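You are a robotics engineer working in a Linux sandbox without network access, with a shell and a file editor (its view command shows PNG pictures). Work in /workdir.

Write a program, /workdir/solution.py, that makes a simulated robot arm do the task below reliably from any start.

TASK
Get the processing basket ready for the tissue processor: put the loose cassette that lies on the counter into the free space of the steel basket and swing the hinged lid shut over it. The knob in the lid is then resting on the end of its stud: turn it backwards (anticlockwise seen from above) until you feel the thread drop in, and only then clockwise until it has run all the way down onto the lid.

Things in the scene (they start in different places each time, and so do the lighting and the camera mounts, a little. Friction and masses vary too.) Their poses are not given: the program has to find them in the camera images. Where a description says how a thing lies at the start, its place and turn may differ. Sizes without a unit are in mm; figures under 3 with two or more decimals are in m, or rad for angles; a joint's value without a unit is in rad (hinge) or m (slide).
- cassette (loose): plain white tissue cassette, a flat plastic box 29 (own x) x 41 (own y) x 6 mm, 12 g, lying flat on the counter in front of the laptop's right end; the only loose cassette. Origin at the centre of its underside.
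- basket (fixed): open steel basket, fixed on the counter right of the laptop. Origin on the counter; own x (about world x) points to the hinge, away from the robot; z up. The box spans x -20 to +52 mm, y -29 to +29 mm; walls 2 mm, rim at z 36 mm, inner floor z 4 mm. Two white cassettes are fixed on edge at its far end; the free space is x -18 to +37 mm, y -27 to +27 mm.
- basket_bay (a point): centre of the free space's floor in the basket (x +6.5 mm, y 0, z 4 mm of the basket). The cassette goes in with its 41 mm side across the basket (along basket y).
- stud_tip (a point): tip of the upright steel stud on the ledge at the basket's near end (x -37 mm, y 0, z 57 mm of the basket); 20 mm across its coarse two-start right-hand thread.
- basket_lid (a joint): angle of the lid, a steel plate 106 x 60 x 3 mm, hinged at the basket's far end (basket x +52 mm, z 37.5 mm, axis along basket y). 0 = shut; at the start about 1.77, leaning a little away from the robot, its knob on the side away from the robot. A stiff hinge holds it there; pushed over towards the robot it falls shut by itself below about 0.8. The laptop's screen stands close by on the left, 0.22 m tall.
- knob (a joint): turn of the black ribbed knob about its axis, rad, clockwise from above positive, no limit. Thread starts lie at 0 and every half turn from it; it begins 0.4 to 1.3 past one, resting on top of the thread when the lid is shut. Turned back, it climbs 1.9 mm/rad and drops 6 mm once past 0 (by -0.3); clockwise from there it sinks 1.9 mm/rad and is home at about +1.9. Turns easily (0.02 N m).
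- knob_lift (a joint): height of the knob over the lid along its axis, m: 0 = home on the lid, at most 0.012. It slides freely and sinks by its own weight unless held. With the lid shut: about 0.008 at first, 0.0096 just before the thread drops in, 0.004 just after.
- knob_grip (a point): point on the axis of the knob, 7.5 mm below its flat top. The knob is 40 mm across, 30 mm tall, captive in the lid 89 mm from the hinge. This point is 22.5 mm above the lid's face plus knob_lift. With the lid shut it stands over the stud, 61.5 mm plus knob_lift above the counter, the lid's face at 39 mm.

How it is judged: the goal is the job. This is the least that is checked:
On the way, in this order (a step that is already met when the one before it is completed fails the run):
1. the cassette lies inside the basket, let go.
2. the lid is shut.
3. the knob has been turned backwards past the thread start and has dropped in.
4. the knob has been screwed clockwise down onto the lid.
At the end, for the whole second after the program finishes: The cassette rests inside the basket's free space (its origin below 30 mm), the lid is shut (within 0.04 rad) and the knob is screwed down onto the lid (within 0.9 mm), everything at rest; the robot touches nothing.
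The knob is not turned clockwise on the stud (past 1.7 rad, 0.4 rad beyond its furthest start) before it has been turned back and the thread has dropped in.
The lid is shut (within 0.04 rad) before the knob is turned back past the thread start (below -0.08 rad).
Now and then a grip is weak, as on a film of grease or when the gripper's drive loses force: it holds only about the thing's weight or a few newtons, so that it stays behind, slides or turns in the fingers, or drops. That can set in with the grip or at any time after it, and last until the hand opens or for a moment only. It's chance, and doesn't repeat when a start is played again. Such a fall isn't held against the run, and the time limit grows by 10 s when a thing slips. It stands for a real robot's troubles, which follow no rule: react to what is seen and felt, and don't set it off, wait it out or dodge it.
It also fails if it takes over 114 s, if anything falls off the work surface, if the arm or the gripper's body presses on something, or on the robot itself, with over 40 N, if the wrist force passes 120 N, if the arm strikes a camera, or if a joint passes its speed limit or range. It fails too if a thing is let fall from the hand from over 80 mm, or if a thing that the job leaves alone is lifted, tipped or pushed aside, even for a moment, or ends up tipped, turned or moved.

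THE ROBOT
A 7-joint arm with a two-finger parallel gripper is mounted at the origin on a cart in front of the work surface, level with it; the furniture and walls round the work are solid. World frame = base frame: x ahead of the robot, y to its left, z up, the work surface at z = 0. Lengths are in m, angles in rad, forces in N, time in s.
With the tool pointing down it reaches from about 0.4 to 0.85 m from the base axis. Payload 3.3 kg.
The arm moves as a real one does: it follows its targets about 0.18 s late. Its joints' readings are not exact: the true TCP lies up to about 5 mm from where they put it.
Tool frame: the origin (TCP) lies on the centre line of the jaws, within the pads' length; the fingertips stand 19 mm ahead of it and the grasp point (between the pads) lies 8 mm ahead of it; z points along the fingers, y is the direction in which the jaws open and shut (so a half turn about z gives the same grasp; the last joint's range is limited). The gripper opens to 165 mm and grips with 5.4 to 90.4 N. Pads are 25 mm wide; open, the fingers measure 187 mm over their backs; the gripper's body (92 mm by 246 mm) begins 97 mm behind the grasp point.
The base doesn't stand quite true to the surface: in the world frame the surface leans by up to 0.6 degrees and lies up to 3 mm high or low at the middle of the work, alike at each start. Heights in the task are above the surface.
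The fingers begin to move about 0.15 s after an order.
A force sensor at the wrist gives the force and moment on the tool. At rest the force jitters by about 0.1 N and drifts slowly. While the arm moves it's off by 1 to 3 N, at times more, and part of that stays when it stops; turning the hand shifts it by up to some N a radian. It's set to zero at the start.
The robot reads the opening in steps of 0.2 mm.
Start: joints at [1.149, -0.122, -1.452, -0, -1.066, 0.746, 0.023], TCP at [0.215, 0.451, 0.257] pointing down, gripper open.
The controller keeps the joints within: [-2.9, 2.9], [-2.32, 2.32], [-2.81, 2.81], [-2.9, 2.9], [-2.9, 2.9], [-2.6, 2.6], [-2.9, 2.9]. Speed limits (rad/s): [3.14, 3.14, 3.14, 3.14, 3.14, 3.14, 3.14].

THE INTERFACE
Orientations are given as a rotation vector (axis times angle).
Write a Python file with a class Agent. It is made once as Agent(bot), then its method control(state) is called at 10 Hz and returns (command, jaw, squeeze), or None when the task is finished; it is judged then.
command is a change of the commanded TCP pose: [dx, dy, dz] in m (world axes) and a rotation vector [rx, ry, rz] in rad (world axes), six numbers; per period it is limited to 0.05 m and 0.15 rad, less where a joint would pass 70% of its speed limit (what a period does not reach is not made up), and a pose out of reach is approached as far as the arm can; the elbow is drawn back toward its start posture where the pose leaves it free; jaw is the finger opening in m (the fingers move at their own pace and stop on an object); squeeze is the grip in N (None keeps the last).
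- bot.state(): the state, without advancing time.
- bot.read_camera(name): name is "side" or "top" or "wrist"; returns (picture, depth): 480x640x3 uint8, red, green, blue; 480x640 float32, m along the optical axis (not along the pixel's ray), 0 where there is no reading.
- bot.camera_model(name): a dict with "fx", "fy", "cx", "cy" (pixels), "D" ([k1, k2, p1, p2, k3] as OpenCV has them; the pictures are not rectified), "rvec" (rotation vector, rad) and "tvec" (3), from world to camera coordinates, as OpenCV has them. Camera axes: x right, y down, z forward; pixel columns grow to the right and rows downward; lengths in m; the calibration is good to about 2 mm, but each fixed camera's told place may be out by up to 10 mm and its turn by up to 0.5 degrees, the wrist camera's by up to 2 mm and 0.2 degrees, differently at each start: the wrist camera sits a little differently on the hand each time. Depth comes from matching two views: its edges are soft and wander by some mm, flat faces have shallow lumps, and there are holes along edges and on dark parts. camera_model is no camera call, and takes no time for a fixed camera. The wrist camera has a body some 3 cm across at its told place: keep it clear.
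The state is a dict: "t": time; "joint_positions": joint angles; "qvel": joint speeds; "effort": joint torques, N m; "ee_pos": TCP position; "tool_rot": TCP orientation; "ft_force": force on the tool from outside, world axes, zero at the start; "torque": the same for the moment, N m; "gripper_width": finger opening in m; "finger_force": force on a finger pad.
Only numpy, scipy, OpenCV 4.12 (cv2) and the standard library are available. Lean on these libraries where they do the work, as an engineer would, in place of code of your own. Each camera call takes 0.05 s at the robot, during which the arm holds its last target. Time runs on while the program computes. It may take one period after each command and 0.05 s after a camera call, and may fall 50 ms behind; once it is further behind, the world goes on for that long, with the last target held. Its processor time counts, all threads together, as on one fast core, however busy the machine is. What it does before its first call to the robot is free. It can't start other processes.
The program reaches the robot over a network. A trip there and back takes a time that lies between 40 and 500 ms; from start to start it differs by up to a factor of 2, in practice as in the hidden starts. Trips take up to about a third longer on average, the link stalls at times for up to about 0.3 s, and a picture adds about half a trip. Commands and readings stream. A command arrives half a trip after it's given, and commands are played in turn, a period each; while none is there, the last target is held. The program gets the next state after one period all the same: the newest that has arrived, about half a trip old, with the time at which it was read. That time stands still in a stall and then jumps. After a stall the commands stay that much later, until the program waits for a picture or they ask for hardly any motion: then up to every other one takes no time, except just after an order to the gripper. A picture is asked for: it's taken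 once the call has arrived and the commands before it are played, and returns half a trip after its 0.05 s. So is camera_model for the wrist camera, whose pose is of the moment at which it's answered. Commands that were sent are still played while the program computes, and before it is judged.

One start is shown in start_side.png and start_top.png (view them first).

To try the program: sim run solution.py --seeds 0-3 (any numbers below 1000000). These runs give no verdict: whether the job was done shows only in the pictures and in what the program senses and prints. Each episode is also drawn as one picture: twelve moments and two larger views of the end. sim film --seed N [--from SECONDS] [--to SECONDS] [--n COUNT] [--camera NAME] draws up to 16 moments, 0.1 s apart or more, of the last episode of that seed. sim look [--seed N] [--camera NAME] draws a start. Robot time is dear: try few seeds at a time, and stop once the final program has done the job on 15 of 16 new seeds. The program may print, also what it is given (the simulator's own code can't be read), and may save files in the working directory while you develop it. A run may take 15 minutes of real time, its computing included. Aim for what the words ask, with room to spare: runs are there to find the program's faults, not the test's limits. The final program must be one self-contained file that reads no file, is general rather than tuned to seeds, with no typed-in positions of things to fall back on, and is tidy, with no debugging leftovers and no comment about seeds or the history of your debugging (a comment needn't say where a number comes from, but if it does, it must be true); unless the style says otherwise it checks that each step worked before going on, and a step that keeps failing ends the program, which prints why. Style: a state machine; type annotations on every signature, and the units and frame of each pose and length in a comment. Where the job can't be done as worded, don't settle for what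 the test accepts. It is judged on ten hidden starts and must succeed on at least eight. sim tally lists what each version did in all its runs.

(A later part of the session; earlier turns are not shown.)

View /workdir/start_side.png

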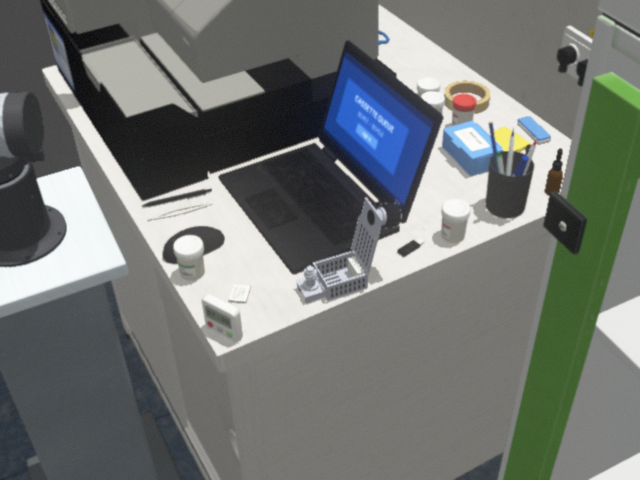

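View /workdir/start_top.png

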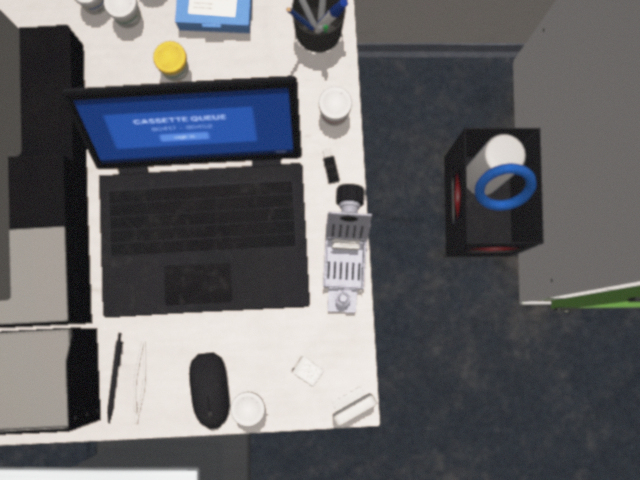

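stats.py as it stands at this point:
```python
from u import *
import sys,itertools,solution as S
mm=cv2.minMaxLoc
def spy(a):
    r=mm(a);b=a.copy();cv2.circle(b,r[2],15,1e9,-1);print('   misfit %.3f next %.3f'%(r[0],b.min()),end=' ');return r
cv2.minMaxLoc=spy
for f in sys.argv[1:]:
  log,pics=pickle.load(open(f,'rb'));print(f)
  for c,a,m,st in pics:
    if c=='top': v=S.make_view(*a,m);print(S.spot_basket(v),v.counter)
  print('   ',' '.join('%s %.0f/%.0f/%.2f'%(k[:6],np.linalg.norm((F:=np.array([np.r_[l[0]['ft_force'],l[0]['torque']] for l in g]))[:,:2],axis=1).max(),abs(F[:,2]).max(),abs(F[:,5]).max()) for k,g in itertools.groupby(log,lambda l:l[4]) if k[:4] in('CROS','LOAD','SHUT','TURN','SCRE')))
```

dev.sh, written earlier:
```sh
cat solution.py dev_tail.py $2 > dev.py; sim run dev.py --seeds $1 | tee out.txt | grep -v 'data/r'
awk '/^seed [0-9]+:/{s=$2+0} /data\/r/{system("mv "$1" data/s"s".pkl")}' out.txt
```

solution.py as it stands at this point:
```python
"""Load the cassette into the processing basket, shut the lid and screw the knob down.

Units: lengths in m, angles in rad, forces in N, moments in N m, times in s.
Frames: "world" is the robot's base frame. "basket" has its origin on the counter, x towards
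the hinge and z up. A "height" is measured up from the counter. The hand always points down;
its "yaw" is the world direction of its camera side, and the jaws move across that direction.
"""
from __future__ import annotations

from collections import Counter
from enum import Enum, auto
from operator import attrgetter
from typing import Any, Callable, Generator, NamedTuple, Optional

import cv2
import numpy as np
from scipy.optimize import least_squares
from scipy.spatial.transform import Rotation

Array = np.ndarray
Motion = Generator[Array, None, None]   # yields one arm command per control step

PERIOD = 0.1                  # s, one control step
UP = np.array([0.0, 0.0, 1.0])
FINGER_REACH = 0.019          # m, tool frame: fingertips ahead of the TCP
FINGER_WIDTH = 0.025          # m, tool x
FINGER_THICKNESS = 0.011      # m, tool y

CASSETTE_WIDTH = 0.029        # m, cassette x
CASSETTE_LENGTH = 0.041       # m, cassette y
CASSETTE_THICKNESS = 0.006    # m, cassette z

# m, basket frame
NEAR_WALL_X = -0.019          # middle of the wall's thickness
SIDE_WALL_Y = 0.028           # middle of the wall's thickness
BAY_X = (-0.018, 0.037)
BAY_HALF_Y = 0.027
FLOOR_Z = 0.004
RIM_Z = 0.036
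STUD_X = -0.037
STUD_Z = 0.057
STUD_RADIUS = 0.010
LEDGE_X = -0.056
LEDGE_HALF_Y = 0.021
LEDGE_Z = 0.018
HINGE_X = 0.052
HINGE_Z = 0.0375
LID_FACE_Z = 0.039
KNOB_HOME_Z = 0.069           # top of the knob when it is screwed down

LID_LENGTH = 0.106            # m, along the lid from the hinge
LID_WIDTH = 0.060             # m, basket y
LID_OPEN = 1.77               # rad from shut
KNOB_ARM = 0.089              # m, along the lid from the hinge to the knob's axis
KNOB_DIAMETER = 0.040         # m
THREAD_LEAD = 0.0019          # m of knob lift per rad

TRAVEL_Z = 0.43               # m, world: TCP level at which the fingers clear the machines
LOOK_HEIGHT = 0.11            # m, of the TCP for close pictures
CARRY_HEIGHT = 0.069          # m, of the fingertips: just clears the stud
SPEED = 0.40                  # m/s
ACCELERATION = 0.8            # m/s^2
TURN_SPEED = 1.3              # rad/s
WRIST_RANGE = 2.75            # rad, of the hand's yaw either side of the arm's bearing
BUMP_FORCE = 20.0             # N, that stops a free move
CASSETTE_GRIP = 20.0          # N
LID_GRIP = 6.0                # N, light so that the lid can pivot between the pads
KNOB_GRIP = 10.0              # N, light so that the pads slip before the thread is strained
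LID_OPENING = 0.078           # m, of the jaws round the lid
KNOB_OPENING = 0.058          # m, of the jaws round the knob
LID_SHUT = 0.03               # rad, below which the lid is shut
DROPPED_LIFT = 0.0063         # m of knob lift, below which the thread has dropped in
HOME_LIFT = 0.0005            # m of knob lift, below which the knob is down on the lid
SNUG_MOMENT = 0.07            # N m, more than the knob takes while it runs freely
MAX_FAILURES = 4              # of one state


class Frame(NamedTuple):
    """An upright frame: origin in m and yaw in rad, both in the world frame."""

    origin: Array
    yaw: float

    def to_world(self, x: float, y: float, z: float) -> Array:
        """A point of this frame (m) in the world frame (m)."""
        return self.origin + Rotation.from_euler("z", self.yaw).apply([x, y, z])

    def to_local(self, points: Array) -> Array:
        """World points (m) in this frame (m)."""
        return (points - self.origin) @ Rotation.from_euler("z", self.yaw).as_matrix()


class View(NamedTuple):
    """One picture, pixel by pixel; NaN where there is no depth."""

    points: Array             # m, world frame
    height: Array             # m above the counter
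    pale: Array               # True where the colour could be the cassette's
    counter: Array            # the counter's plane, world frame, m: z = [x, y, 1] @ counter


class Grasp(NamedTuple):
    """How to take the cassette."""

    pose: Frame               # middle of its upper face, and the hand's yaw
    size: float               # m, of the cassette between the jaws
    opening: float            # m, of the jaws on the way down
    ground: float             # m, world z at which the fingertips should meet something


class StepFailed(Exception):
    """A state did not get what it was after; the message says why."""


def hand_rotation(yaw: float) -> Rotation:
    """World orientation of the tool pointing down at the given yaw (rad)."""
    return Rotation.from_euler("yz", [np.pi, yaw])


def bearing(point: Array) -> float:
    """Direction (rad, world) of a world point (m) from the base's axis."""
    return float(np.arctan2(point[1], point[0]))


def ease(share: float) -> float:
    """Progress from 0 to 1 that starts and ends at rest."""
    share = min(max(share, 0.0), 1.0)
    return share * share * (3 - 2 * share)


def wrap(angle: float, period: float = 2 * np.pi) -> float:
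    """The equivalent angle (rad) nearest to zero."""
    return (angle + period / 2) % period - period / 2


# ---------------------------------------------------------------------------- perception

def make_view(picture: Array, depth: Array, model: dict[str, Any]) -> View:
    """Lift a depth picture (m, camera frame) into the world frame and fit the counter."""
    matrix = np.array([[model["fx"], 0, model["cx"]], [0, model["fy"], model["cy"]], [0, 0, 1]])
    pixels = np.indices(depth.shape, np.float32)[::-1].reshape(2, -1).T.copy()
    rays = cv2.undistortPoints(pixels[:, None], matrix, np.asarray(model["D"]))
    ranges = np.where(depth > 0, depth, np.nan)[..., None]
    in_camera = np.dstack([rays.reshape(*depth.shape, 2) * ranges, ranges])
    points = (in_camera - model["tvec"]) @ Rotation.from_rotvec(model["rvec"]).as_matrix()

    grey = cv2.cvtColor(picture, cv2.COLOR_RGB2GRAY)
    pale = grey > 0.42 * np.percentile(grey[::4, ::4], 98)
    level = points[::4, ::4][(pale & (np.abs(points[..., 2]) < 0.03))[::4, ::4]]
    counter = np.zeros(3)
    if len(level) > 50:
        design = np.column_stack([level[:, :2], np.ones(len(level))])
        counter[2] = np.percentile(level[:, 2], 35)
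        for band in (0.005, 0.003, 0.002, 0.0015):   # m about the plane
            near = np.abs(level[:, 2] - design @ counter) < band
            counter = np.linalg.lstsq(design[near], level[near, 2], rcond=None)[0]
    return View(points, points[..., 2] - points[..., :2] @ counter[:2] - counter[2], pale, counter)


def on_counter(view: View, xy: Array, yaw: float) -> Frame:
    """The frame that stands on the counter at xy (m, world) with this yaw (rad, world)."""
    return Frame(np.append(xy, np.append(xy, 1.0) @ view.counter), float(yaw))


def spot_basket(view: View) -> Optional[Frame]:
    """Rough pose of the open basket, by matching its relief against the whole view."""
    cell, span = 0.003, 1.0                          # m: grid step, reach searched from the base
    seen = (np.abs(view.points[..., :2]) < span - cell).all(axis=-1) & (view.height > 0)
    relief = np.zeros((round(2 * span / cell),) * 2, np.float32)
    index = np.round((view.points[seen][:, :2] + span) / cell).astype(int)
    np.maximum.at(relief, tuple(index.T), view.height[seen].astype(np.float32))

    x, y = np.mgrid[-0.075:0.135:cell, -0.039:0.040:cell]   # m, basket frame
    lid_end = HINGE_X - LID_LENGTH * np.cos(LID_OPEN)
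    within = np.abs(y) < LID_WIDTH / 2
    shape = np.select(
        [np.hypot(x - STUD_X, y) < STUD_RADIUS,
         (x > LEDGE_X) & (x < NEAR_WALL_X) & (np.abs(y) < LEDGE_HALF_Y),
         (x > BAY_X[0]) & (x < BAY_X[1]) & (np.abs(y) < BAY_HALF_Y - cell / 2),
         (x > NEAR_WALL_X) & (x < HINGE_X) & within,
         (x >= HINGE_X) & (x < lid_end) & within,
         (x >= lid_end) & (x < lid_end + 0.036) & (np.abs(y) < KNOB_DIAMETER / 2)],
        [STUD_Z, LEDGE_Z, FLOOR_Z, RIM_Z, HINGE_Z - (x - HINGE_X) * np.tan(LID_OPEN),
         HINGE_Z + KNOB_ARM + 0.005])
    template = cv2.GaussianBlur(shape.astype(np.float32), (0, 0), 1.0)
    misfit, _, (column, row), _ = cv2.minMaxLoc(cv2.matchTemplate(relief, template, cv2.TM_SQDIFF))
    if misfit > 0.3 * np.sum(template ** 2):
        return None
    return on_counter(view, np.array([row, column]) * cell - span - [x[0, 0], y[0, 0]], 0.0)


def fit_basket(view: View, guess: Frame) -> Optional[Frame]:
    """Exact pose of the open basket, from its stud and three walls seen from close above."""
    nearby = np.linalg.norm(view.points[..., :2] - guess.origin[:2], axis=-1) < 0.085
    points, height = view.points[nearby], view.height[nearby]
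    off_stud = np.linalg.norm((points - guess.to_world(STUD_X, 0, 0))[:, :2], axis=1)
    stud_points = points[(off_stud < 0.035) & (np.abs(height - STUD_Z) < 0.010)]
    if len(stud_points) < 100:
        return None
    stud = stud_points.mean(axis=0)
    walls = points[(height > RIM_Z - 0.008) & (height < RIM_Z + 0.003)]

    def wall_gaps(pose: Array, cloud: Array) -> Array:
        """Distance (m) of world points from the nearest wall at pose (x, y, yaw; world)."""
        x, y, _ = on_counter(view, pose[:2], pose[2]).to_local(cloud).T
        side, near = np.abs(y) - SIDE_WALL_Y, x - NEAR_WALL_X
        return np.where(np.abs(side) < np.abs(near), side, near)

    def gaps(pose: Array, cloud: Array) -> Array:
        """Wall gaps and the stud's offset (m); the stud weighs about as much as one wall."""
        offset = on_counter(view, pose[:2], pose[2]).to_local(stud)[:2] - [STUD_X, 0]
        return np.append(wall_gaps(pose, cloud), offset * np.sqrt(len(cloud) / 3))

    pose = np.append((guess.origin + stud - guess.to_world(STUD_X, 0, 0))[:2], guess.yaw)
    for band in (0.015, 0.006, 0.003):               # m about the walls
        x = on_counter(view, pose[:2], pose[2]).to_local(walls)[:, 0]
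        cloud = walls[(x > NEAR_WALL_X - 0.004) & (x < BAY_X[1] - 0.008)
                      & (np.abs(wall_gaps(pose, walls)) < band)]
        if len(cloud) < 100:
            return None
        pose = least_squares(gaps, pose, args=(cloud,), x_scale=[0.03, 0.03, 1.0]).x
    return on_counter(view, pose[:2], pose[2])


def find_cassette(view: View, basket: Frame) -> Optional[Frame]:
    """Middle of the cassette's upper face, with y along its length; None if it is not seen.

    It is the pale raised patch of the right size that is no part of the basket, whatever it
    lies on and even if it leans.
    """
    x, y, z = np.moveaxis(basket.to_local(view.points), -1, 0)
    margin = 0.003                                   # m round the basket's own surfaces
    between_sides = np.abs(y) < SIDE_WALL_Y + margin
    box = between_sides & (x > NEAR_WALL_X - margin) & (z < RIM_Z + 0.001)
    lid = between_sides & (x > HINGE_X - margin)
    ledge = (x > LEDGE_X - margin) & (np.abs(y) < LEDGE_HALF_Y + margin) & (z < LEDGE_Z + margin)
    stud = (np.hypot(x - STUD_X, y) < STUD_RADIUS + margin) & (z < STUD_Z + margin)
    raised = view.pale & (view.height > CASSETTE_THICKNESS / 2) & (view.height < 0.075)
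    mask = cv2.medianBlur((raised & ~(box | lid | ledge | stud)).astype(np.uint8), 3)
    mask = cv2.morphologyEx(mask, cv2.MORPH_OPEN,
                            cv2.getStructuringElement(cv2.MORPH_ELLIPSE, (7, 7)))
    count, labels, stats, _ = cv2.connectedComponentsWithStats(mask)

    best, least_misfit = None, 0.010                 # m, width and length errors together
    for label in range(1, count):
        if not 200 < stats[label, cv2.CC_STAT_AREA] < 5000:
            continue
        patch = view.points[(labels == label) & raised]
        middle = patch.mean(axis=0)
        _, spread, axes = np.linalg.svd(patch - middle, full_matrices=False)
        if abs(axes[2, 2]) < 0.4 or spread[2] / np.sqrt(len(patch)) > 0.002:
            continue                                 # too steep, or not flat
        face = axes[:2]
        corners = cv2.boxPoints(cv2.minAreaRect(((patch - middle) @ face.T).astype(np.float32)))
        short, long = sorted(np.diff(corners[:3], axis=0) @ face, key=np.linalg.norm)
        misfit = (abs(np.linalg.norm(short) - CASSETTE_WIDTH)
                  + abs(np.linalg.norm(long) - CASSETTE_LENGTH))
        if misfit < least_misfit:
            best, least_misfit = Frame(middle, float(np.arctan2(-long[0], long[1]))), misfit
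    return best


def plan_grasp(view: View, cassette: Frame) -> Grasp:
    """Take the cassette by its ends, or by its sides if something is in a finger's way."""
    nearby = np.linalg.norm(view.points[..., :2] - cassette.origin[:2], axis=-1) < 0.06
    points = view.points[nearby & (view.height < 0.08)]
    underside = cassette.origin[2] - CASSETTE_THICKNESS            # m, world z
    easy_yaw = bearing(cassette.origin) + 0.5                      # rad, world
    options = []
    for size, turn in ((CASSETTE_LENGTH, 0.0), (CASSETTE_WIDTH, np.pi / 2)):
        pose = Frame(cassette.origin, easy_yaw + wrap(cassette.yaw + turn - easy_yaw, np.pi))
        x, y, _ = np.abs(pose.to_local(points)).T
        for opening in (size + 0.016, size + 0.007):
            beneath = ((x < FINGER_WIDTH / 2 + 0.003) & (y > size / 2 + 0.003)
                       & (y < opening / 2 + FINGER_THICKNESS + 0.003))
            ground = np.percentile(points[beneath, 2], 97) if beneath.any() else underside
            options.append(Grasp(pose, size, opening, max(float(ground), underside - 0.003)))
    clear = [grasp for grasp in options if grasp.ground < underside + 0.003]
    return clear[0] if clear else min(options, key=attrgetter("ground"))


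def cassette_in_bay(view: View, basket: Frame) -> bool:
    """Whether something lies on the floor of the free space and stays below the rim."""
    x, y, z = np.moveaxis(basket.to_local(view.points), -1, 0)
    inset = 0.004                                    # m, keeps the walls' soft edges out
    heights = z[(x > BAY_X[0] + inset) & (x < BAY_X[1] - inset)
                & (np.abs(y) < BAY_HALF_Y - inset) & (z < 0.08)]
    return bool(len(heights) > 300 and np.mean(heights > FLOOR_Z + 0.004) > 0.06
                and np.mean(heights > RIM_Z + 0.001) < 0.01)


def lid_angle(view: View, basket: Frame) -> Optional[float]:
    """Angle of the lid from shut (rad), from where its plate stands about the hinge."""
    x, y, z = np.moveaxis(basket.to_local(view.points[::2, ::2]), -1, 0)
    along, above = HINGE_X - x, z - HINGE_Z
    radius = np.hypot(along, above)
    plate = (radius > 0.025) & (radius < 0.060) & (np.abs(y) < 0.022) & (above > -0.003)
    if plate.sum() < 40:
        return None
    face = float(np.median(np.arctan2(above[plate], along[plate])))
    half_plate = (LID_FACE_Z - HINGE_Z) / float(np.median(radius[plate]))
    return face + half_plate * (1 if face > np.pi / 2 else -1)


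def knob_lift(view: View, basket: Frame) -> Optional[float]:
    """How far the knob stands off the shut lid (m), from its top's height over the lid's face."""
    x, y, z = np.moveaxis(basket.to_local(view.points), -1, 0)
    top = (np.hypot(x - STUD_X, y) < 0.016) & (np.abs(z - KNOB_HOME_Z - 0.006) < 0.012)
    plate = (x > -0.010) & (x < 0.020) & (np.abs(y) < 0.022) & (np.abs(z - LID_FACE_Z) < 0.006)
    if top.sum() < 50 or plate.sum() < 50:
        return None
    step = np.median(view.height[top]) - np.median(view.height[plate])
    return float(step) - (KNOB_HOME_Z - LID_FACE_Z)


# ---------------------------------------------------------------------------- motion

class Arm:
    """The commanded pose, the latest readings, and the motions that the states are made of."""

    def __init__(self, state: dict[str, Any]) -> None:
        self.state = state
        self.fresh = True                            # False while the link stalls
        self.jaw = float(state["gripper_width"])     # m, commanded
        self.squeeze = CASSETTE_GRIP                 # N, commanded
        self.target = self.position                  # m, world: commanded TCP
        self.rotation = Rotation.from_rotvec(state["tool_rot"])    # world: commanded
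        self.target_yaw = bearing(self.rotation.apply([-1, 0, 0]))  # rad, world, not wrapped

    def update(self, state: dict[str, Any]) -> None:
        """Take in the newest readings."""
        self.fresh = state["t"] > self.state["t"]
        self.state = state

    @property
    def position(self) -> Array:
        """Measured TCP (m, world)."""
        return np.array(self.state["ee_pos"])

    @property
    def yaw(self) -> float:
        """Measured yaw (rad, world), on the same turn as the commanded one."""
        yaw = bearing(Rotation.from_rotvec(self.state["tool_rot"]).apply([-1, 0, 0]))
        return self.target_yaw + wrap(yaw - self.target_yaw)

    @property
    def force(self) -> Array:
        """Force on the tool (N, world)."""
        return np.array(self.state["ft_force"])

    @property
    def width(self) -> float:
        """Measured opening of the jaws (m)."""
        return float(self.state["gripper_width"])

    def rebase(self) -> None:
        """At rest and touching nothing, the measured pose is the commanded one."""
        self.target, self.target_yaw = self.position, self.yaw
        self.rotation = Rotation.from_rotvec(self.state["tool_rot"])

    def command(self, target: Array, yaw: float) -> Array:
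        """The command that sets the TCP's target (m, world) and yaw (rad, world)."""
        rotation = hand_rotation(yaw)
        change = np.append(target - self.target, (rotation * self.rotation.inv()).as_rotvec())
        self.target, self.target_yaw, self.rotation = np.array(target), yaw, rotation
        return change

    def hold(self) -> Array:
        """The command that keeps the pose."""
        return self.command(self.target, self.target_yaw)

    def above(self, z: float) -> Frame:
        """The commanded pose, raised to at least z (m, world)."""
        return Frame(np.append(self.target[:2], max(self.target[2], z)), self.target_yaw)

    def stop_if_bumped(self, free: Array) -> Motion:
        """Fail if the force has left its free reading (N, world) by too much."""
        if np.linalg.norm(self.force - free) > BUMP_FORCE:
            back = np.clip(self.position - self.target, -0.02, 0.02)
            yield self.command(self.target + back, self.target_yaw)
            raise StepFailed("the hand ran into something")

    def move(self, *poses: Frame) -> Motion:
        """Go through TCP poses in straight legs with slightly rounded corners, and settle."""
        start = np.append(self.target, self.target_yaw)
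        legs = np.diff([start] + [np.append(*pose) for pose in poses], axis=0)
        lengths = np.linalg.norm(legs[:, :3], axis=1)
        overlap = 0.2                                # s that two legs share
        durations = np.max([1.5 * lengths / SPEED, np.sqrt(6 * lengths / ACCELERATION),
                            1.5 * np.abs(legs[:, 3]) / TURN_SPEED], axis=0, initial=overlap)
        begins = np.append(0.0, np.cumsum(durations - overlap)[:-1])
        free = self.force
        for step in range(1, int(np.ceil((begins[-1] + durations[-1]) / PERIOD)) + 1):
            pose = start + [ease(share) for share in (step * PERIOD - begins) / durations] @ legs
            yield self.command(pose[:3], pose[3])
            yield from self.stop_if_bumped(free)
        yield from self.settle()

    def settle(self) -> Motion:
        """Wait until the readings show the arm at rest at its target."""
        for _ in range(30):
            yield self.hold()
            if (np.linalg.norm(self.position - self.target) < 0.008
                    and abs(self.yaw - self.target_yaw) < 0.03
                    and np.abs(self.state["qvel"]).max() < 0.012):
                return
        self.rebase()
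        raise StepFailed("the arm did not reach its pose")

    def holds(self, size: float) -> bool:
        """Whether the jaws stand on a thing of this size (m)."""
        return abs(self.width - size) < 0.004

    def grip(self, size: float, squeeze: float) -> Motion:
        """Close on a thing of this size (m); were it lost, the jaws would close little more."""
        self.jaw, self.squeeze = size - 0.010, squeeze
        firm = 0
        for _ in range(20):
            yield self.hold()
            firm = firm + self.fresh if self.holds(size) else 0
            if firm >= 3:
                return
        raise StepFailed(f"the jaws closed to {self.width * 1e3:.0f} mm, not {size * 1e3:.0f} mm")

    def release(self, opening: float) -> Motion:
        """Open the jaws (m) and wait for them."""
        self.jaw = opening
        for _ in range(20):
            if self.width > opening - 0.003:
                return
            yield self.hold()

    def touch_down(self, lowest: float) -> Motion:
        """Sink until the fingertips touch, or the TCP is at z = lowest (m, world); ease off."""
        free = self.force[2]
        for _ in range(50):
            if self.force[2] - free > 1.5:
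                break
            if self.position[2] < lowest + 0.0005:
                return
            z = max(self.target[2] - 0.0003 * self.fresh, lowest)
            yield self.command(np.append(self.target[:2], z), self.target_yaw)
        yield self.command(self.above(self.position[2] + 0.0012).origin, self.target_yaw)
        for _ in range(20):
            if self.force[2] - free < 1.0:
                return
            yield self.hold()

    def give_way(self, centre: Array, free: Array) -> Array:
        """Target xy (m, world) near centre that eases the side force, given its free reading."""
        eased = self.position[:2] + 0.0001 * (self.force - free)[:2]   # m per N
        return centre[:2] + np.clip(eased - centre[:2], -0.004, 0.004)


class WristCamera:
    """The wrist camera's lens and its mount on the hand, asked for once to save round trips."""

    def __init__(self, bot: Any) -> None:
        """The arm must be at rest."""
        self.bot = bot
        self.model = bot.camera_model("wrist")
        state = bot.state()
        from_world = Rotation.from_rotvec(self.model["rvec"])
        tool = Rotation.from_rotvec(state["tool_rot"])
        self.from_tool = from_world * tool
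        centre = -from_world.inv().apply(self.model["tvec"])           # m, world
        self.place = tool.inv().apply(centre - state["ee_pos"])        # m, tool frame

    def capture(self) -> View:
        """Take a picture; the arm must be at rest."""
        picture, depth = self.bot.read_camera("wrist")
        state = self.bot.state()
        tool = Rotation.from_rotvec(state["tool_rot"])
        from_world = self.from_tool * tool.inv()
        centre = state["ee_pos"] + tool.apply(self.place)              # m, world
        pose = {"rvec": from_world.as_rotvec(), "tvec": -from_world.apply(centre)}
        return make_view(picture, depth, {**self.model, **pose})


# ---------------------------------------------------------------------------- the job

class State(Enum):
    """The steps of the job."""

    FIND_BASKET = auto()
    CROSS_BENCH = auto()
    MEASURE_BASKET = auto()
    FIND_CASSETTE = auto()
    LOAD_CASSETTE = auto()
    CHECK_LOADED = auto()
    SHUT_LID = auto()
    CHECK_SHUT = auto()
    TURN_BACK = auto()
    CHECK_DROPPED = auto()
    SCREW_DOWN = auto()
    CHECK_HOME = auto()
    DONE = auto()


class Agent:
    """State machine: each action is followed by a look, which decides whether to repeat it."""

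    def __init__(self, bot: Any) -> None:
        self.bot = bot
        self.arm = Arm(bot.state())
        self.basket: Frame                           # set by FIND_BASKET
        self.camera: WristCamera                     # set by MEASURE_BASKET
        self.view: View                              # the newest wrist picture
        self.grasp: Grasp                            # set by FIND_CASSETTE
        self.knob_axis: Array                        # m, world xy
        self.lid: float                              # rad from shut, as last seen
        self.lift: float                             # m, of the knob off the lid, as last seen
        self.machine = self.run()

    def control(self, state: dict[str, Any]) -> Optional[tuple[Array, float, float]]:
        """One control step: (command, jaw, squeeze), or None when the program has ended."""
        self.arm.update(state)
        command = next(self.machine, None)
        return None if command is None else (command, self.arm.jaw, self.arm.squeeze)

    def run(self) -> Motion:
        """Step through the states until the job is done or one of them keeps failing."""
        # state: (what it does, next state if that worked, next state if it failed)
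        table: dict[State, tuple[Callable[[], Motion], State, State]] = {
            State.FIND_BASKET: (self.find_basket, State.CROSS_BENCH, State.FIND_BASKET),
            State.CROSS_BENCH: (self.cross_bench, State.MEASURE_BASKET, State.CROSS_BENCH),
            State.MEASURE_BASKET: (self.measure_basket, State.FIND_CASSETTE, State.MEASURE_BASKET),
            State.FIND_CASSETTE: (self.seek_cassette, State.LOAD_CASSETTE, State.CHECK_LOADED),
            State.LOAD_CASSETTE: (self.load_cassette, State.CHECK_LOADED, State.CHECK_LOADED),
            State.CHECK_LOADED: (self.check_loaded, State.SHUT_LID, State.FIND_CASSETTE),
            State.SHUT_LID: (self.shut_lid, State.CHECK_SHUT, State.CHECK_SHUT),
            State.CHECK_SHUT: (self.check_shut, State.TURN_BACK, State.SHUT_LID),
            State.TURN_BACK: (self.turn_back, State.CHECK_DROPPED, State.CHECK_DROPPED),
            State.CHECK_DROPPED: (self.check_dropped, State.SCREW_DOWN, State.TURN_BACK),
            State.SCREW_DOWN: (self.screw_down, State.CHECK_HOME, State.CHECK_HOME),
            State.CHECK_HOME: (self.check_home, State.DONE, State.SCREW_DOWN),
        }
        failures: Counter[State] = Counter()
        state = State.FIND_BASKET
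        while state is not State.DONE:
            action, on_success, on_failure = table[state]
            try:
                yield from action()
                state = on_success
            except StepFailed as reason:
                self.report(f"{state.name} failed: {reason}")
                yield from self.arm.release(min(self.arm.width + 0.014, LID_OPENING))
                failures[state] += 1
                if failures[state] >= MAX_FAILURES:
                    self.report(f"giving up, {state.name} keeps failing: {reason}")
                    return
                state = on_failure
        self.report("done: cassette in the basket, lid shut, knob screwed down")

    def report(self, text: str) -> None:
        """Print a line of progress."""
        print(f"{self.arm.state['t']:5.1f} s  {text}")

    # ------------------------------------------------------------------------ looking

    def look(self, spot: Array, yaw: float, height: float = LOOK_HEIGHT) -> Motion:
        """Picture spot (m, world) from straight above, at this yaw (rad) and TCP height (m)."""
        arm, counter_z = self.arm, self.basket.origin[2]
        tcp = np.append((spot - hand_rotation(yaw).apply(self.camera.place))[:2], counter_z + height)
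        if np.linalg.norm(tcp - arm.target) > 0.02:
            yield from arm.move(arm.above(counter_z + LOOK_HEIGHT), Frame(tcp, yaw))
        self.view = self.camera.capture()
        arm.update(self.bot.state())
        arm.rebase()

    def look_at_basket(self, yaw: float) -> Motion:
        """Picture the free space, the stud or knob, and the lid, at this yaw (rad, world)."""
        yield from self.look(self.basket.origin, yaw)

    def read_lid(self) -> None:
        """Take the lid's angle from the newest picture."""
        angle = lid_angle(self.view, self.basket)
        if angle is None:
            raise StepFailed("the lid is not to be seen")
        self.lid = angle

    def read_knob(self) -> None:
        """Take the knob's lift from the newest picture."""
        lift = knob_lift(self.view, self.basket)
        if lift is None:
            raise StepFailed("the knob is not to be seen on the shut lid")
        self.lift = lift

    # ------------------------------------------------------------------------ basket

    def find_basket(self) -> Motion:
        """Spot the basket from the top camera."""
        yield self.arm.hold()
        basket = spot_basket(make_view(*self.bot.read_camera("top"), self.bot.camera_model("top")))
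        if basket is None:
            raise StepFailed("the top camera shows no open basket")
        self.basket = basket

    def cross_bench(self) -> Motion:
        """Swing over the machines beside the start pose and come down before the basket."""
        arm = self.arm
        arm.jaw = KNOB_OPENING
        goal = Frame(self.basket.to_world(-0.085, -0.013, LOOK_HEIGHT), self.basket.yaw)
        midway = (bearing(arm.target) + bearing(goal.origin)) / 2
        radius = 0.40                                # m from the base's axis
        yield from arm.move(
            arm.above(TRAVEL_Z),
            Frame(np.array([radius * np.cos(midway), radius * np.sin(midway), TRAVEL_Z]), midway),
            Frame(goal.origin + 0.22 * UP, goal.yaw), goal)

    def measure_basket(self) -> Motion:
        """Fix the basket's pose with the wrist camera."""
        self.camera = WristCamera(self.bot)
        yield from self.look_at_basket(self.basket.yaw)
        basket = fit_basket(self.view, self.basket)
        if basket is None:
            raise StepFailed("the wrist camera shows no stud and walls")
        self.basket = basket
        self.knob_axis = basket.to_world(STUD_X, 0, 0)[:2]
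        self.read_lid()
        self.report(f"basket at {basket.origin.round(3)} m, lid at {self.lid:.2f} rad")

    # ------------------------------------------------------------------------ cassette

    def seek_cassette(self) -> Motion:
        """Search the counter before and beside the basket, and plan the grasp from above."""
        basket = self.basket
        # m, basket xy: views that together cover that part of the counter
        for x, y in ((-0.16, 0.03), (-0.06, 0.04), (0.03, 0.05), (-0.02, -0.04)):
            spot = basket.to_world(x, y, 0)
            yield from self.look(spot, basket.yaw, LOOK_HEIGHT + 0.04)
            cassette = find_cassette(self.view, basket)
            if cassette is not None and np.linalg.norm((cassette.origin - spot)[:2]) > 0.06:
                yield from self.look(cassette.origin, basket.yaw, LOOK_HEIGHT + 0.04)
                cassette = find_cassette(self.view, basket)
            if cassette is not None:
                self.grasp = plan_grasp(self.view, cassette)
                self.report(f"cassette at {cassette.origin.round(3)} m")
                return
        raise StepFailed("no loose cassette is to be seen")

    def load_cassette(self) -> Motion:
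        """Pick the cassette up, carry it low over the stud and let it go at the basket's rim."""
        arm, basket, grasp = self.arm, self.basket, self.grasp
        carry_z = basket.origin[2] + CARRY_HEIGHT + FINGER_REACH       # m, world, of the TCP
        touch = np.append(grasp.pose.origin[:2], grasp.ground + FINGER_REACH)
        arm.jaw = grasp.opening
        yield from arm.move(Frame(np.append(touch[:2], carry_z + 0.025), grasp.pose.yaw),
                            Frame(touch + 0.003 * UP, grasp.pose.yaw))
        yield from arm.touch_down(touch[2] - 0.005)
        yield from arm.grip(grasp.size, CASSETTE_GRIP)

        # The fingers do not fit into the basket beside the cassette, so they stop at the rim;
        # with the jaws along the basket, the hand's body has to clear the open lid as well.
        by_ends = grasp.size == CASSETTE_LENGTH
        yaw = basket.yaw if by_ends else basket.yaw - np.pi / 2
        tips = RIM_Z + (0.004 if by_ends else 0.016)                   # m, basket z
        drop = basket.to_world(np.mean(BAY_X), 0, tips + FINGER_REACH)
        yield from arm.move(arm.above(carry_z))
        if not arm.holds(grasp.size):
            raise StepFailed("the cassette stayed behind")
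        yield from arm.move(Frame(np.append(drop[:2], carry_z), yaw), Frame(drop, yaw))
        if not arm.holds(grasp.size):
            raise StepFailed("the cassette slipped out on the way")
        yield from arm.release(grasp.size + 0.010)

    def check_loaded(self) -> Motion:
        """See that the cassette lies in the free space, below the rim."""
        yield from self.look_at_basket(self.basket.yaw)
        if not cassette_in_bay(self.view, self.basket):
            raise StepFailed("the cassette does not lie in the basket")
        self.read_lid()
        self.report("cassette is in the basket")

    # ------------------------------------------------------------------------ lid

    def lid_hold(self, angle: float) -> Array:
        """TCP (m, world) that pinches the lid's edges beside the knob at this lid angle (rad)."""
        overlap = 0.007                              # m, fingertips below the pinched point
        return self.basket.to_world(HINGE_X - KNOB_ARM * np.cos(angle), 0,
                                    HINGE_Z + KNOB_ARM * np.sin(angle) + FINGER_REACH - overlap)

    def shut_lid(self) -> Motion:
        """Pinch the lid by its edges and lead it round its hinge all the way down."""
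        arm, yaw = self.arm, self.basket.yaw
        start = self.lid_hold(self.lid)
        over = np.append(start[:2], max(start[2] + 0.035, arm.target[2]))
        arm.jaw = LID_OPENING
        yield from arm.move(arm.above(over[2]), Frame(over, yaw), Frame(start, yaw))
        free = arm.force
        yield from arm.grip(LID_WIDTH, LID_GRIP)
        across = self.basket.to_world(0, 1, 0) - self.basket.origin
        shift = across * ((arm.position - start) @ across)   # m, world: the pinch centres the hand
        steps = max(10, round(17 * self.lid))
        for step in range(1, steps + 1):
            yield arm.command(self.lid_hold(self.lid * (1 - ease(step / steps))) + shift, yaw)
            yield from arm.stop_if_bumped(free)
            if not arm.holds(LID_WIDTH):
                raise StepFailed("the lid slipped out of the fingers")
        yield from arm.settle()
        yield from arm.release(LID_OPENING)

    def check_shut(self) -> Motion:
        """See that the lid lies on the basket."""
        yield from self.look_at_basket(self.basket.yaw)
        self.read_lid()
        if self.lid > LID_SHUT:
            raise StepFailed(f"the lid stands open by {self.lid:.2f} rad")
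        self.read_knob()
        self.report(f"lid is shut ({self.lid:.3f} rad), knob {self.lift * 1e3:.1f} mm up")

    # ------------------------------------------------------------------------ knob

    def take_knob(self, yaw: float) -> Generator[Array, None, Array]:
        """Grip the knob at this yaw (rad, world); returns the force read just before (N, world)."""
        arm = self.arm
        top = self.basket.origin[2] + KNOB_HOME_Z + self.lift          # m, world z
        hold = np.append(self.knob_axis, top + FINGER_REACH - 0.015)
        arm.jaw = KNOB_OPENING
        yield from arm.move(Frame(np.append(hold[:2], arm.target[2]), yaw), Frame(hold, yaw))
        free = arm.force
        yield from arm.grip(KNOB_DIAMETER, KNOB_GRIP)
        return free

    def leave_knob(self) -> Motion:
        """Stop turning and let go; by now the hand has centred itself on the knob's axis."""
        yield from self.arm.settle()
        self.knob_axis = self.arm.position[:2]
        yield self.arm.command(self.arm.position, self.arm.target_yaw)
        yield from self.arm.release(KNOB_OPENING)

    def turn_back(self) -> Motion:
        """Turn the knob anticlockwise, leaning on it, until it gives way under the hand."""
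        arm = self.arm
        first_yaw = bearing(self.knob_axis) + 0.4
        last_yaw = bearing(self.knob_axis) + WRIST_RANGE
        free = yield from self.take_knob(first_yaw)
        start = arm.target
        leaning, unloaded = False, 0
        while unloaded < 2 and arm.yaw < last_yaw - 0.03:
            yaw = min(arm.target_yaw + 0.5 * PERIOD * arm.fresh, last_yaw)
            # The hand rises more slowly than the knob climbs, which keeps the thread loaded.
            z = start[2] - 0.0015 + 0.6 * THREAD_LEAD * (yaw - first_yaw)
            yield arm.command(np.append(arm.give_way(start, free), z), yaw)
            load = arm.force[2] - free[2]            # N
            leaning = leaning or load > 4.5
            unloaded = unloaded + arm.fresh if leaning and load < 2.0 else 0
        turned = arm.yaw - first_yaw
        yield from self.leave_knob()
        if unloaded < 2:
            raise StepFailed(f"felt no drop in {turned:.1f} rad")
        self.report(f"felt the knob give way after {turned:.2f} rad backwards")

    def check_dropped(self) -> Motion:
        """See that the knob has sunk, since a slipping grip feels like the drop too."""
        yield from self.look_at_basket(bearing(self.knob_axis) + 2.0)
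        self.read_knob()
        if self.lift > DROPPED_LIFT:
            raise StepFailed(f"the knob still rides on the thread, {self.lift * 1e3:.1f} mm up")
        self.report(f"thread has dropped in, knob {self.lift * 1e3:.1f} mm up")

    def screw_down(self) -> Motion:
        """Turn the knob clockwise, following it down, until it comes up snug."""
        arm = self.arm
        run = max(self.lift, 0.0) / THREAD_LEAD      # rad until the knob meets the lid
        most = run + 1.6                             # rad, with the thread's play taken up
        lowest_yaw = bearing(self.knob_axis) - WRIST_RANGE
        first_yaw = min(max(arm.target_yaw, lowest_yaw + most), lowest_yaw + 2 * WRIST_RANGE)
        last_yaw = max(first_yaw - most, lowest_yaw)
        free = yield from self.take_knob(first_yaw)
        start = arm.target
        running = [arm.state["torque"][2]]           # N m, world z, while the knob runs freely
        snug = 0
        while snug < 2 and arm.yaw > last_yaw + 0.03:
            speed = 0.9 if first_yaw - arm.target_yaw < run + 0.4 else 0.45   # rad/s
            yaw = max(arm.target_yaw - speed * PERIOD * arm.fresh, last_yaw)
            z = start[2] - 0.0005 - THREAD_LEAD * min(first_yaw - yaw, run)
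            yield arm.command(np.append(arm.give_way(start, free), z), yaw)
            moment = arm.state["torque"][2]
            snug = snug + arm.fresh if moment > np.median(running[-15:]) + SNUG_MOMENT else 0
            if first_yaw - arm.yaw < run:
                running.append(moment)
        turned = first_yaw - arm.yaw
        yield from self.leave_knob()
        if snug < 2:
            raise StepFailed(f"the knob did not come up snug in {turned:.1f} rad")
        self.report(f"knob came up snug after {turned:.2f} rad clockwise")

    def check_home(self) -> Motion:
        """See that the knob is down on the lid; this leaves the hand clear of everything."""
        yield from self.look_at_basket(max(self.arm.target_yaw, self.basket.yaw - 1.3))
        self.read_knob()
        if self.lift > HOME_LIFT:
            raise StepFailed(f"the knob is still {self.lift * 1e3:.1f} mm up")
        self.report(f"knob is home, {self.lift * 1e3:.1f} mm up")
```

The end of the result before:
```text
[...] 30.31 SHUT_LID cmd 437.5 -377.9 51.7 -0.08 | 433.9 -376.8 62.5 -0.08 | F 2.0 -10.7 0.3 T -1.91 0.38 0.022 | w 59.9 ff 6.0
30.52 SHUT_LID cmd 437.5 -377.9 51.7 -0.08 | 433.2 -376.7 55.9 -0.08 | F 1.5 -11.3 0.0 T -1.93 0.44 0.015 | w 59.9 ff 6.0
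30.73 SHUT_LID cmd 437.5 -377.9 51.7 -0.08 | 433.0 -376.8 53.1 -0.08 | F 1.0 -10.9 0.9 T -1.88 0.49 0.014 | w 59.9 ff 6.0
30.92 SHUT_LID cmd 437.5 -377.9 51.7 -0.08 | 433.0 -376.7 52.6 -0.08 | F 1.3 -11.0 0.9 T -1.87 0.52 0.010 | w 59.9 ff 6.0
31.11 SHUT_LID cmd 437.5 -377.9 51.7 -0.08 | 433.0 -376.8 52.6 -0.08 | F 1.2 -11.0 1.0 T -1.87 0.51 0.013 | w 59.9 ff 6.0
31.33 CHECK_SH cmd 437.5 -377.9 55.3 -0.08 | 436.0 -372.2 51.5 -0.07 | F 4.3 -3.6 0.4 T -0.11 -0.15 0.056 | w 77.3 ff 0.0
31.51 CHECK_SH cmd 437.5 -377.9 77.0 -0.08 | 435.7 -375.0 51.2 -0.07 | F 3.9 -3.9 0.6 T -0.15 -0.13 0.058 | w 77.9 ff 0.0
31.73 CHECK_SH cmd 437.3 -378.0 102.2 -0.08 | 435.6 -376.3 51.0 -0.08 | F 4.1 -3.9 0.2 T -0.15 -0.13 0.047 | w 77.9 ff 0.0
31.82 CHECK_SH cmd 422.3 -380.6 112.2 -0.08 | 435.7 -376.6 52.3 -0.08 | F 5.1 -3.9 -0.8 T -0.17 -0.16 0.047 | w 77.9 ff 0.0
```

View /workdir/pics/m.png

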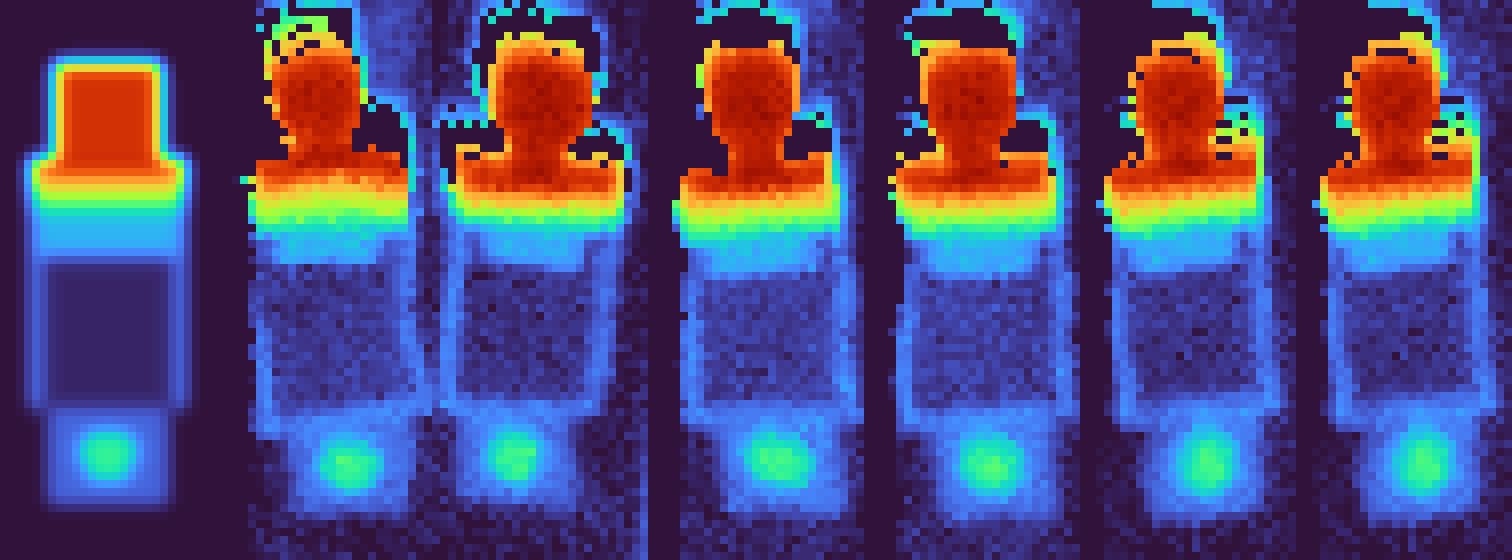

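```bash
cd /workdir; cat > ed.py <<'E'
s=open('solution.py').read()
def r(a,b,n=1):
    global s
    assert s.count(a)>=1,a
    assert n==0 or s.count(a)==n,(a,s.count(a))
    s=s.replace(a,b)
def save(): open('solution.py','w').write(s)
E
python3 - <<'E'
import ed
from ed import r,save
r("lid_end + 0.036","lid_end + 0.045")
r("np.mgrid[-0.075:0.135:cell, -0.039:0.040:cell] ","np.mgrid[-0.075:0.150:cell, -0.051:0.052:cell] ")
r("    template = cv2.GaussianBlur(shape.astype(np.float32), (0, 0), 1.0)\n","    template = cv2.GaussianBlur(shape.astype(np.float32), (0, 0), 2.0)\n    relief = cv2.GaussianBlur(relief, (0, 0), 2.0)\n")
r("axis=-1) < 0.085","axis=-1) < 0.10"); r("off_stud < 0.035","off_stud < 0.045")
r("0.42 * np.percentile","0.38 * np.percentile")
r("    raised = view.pale & (view.height > CASSETTE_THICKNESS / 2) & (view.height < 0.075)\n",
"""    raised = (view.height > CASSETTE_THICKNESS / 2) & (view.height < 0.075)
    raised &= view.pale | (view.height < 1.5 * CASSETTE_THICKNESS)
""")
r("""    It is the pale raised patch of the right size that is no part of the basket, whatever it
    lies on and even if it leans.""","""    It is the flat raised patch of the right size that is no part of the basket. Should it have
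    fallen onto something, its pale colour tells the two apart.""")
r("underside + 0.003]","underside + 0.004]")
r("""    plate = (radius > 0.025) & (radius < 0.060) & (np.abs(y) < 0.022) & (above > -0.003)
    if plate.sum() < 40:
""","""    inner = np.abs(y) < KNOB_DIAMETER / 2 + 0.002
    outer = ~inner & (np.abs(y) < LID_WIDTH / 2)
    plate = outer & (np.abs(radius - PINCH_ARM) < 0.014) & (above > -0.003)   # beside the knob
    if plate.sum() < 40:                             # the free end is out of the picture
        plate = inner & (radius > 0.025) & (radius < 0.060) & (above > -0.003)
    if plate.sum() < 40:
""")
r("KNOB_DIAMETER = 0.040         # m\n","KNOB_DIAMETER = 0.040         # m\nCREST_LIFT = 0.0096           # m of knob lift just before the thread drops in\n")
r("CARRY_HEIGHT = 0.069          # m, of the fingertips: just clears the stud\n","CARRY_HEIGHT = 0.073          # m, of the fingertips: clears the stud\nPINCH_ARM = 0.094             # m, along the lid from the hinge to where it is held\n")
r("BUMP_FORCE = 20.0 ","BUMP_FORCE = 25.0 ")
r("HINGE_X - KNOB_ARM * np.cos(angle)","HINGE_X - PINCH_ARM * np.cos(angle)"); r("HINGE_Z + KNOB_ARM * np.sin(angle)","HINGE_Z + PINCH_ARM * np.sin(angle)")
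# jaws
r("""        self.squeeze = CASSETTE_GRIP ""","""        self.opening = self.jaw                      # m, to which the jaws return from a grip
        self.squeeze = CASSETTE_GRIP """)
r('''    def release(self, opening: float) -> Motion:
        """Open the jaws (m) and wait for them."""
        self.jaw = opening
        for _ in range(20):
            if self.width > opening - 0.003:''','''    def open_jaws(self, opening: float) -> None:
        """Set the jaws (m) for the next grip."""
        self.jaw = self.opening = opening

    def release(self) -> Motion:
        """Open the jaws as they were before the grip, and wait for them."""
        self.jaw = self.opening
        for _ in range(20):
            if self.width > self.opening - 0.003:''')
r("arm.jaw = KNOB_OPENING","arm.open_jaws(KNOB_OPENING)",2);r("arm.jaw = LID_OPENING","arm.open_jaws(LID_OPENING)");r("arm.jaw = grasp.opening","arm.open_jaws(grasp.opening)")
for a in ("min(self.arm.width + 0.014, LID_OPENING)","grasp.size + 0.010","LID_OPENING","KNOB_OPENING"): r("release(%s)"%a,"release()")
# lid gives way sideways
r("""        shift = across * ((arm.position - start) @ across)   # m, world: the pinch centres the hand
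""","")
r("""            yield arm.command(self.lid_hold(self.lid * (1 - ease(step / steps))) + shift, yaw)
""","""            on_arc = self.lid_hold(self.lid * (1 - ease(step / steps)))
            aside = np.clip((arm.eased(free) - start) @ across, -MAX_GIVE, MAX_GIVE)   # m
            yield arm.command(on_arc + aside * across, yaw)
""")
r('''    def give_way(self, centre: Array, free: Array) -> Array:
        """Target xy (m, world) near centre that eases the side force, given its free reading."""
        eased = self.position[:2] + 0.0001 * (self.force - free)[:2]   # m per N
        return centre[:2] + np.clip(eased - centre[:2], -0.004, 0.004)
''','''    def eased(self, free: Array) -> Array:
        """A target (m, world) that gives way to the force beyond its free reading (N, world)."""
        return self.position + COMPLIANCE * (self.force - free)

    def twist(self, start: Array, free: Array, rise: float, yaw: float) -> Array:
        """The command for this yaw (rad) and rise (m) over start (m, world), giving way in xy."""
        aside = np.clip(self.eased(free) - start, -MAX_GIVE, MAX_GIVE)
        return self.command(start + np.append(aside[:2], rise), yaw)
''')
r("CASSETTE_GRIP = 20.0 ","COMPLIANCE = 0.0001           # m/N, with which the hand gives way sideways\nMAX_GIVE = 0.005              # m, that it gives way at most\nCASSETTE_GRIP = 20.0 ")
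r("z = start[2] - 0.0015 + 0.6 * THREAD_LEAD * (yaw - first_yaw)","rise = 0.6 * THREAD_LEAD * (yaw - first_yaw) - 0.0015      # m")
r("z = start[2] - 0.0005 - THREAD_LEAD * min(first_yaw - yaw, run)","rise = -THREAD_LEAD * min(first_yaw - yaw, run) - 0.0005   # m")
r("arm.command(np.append(arm.give_way(start, free), z), yaw)","arm.twist(start, free, rise, yaw)",2)
r("        last_yaw = bearing(self.knob_axis) + WRIST_RANGE\n","        most = (CREST_LIFT - self.lift) / THREAD_LEAD + 0.9   # rad, well past where the drop is due\n        last_yaw = min(first_yaw + most, bearing(self.knob_axis) + WRIST_RANGE)\n")
# looks
r('''    def read_knob(self) -> None:
        """Take the knob's lift from the newest picture."""
        lift = knob_lift(self.view, self.basket)
        if lift is None:
''','''    def read_knob(self) -> Motion:
        """Take the knob's lift from the newest picture, or from another side if it is too dark."""
        lift = knob_lift(self.view, self.basket)
        if lift is None:
            yield from self.look_at_basket(self.basket.yaw + 0.7)
            lift = knob_lift(self.view, self.basket)
        if lift is None:
''')
r("        self.read_knob()","        yield from self.read_knob()",3)
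r("self.look(self.basket.origin, yaw)","self.look(self.basket.to_world(-0.005, 0, 0), yaw)")
r("np.linalg.norm(tcp - arm.target) > 0.02","np.linalg.norm(tcp - arm.target) > 0.01")
r("to_world(-0.085, -0.013, LOOK_HEIGHT)","to_world(-0.090, -0.013, LOOK_HEIGHT)")
r('''        yield from self.look_at_basket(self.basket.yaw)
        basket = fit_basket(self.view, self.basket)
        if basket is None:
            raise StepFailed("the wrist camera shows no stud and walls")
        self.basket = basket
''','''        for _ in range(2):                           # the second look is a centred one
            yield from self.look_at_basket(self.basket.yaw)
            basket = fit_basket(self.view, self.basket)
            if basket is None:
                raise StepFailed("the wrist camera shows no stud and walls")
            self.basket = basket
''')
r('''        self.read_lid()
        self.report(f"basket at {basket.origin.round(3)} m, lid at {self.lid:.2f} rad")''','''        self.report(f"basket at {basket.origin.round(3)} m")''')
r('self.report("cassette is in the basket")','self.report(f"cassette is in the basket, lid open by {self.lid:.2f} rad")')
save()
E
python3 stats.py data/s?.pkl | grep misfit
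cat > inj.py <<'E'
_B=Agent
class Agent(_B):
    """test only: let go once in each phase"""
    done=set(); n=0
    def tweak(s,tag,out):
        c,j,q=out; a=s.arm; grip=a.jaw<a.opening
        if not grip:
            s.n=0
            if getattr(s,'on',None): s.done=s.done|{s.on}; s.on=None
            return out
        s.n+=1
        if tag in s.done: return out
        L=s.basket.to_local(a.target)
        if (tag=='LOAD_CASSETTE' and L[0]>DROPX) or (tag=='SHUT_LID' and L[0]<LIDX) or (tag=='TURN_BACK' and s.n>BACKN) or (tag=='SCREW_DOWN' and s.n>FWDN): s.on=tag
        if getattr(s,'on',None)==tag:
            s.k=getattr(s,'k',{}); s.k[tag]=s.k.get(tag,0)+1
            if tag=='LOAD_CASSETTE': j=a.jaw+.013 if s.k[tag]<4 else j
            else: j=a.jaw+.013
        return c,j,q
E
(cat inj.py; echo "DROPX,LIDX,BACKN,FWDN=-.11,25,999,999") > i.py; bash dev.sh 3 i.py
(cat inj.py; echo "DROPX,LIDX,BACKN,FWDN=-.055,-1,14,999") > i.py; bash dev.sh 5 i.py
```

```text
   misfit 0.268 next 1.620 Frame(origin=array([ 0.482 , -0.382 , -0.0048]), yaw=0.0) [-0.0012 -0.0035 -0.0056]
   misfit 0.201 next 1.758 Frame(origin=array([ 0.458 , -0.352 , -0.0054]), yaw=0.0) [ 0.0001  0.0002 -0.0054]
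   misfit 0.259 next 1.737 Frame(origin=array([ 0.455 , -0.379 ,  0.0023]), yaw=0.0) [ 0.0029 -0.0001  0.0009]
   misfit 0.204 next 1.736 Frame(origin=array([ 0.458 , -0.379 ,  0.0028]), yaw=0.0) [ 0.0022 -0.0012  0.0013]
seed 3: ran (64.64 s, 0.3 s of it while the program computed)
  peaks (forces smoothed over 0.04 s; joint_speed as a share of its limit): {'wrist_N': 19.58, 'joint_speed': 0.46}
  printed:
      7.3 s  basket at [ 0.436 -0.38   0.002] m
     11.4 s  cassette at [ 0.324 -0.287  0.007] m
     25.9 s  cassette is in the basket, lid open by 1.70 rad
     35.1 s  CHECK_SHUT failed: the lid stands open by 1.71 rad
     44.1 s  lid is shut (0.001 rad), knob 8.4 mm up
     50.0 s  felt the knob give way after 1.00 rad backwards
     52.0 s  thread has dropped in, knob 4.6 mm up
     60.4 s  knob came up snug after 3.28 rad clockwise
     63.2 s  knob is home, 0.0 mm up
     63.2 s  done: cassette in the basket, lid shut, knob screwed down
seed 3 drawn, picture: /workdir/pics/film_7_3.png
1 run
seed 5: ran (49.13 s, 0.25 s of it while the program computed)
  peaks (forces smoothed over 0.04 s; joint_speed as a share of its limit): {'wrist_N': 5.51, 'joint_speed': 0.28}
  printed:
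      7.2 s  basket at [ 0.489 -0.375  0.002] m
      9.2 s  cassette at [ 0.317 -0.328  0.007] m
     19.4 s  LOAD_CASSETTE failed: the cassette slipped out on the way
     22.3 s  CHECK_LOADED failed: the cassette does not lie in the basket
     29.4 s  FIND_CASSETTE failed: no loose cassette is to be seen
     30.9 s  CHECK_LOADED failed: the cassette does not lie in the basket
     37.9 s  FIND_CASSETTE failed: no loose cassette is to be seen
     39.4 s  CHECK_LOADED failed: the cassette does not lie in the basket
     46.2 s  FIND_CASSETTE failed: no loose cassette is to be seen
     47.7 s  CHECK_LOADED failed: the cassette does not lie in the basket
     47.7 s  giving up, CHECK_LOADED keeps failing: the cassette does not lie in the basket
seed 5 drawn, picture: /workdir/pics/film_8_5.png
1 run
```

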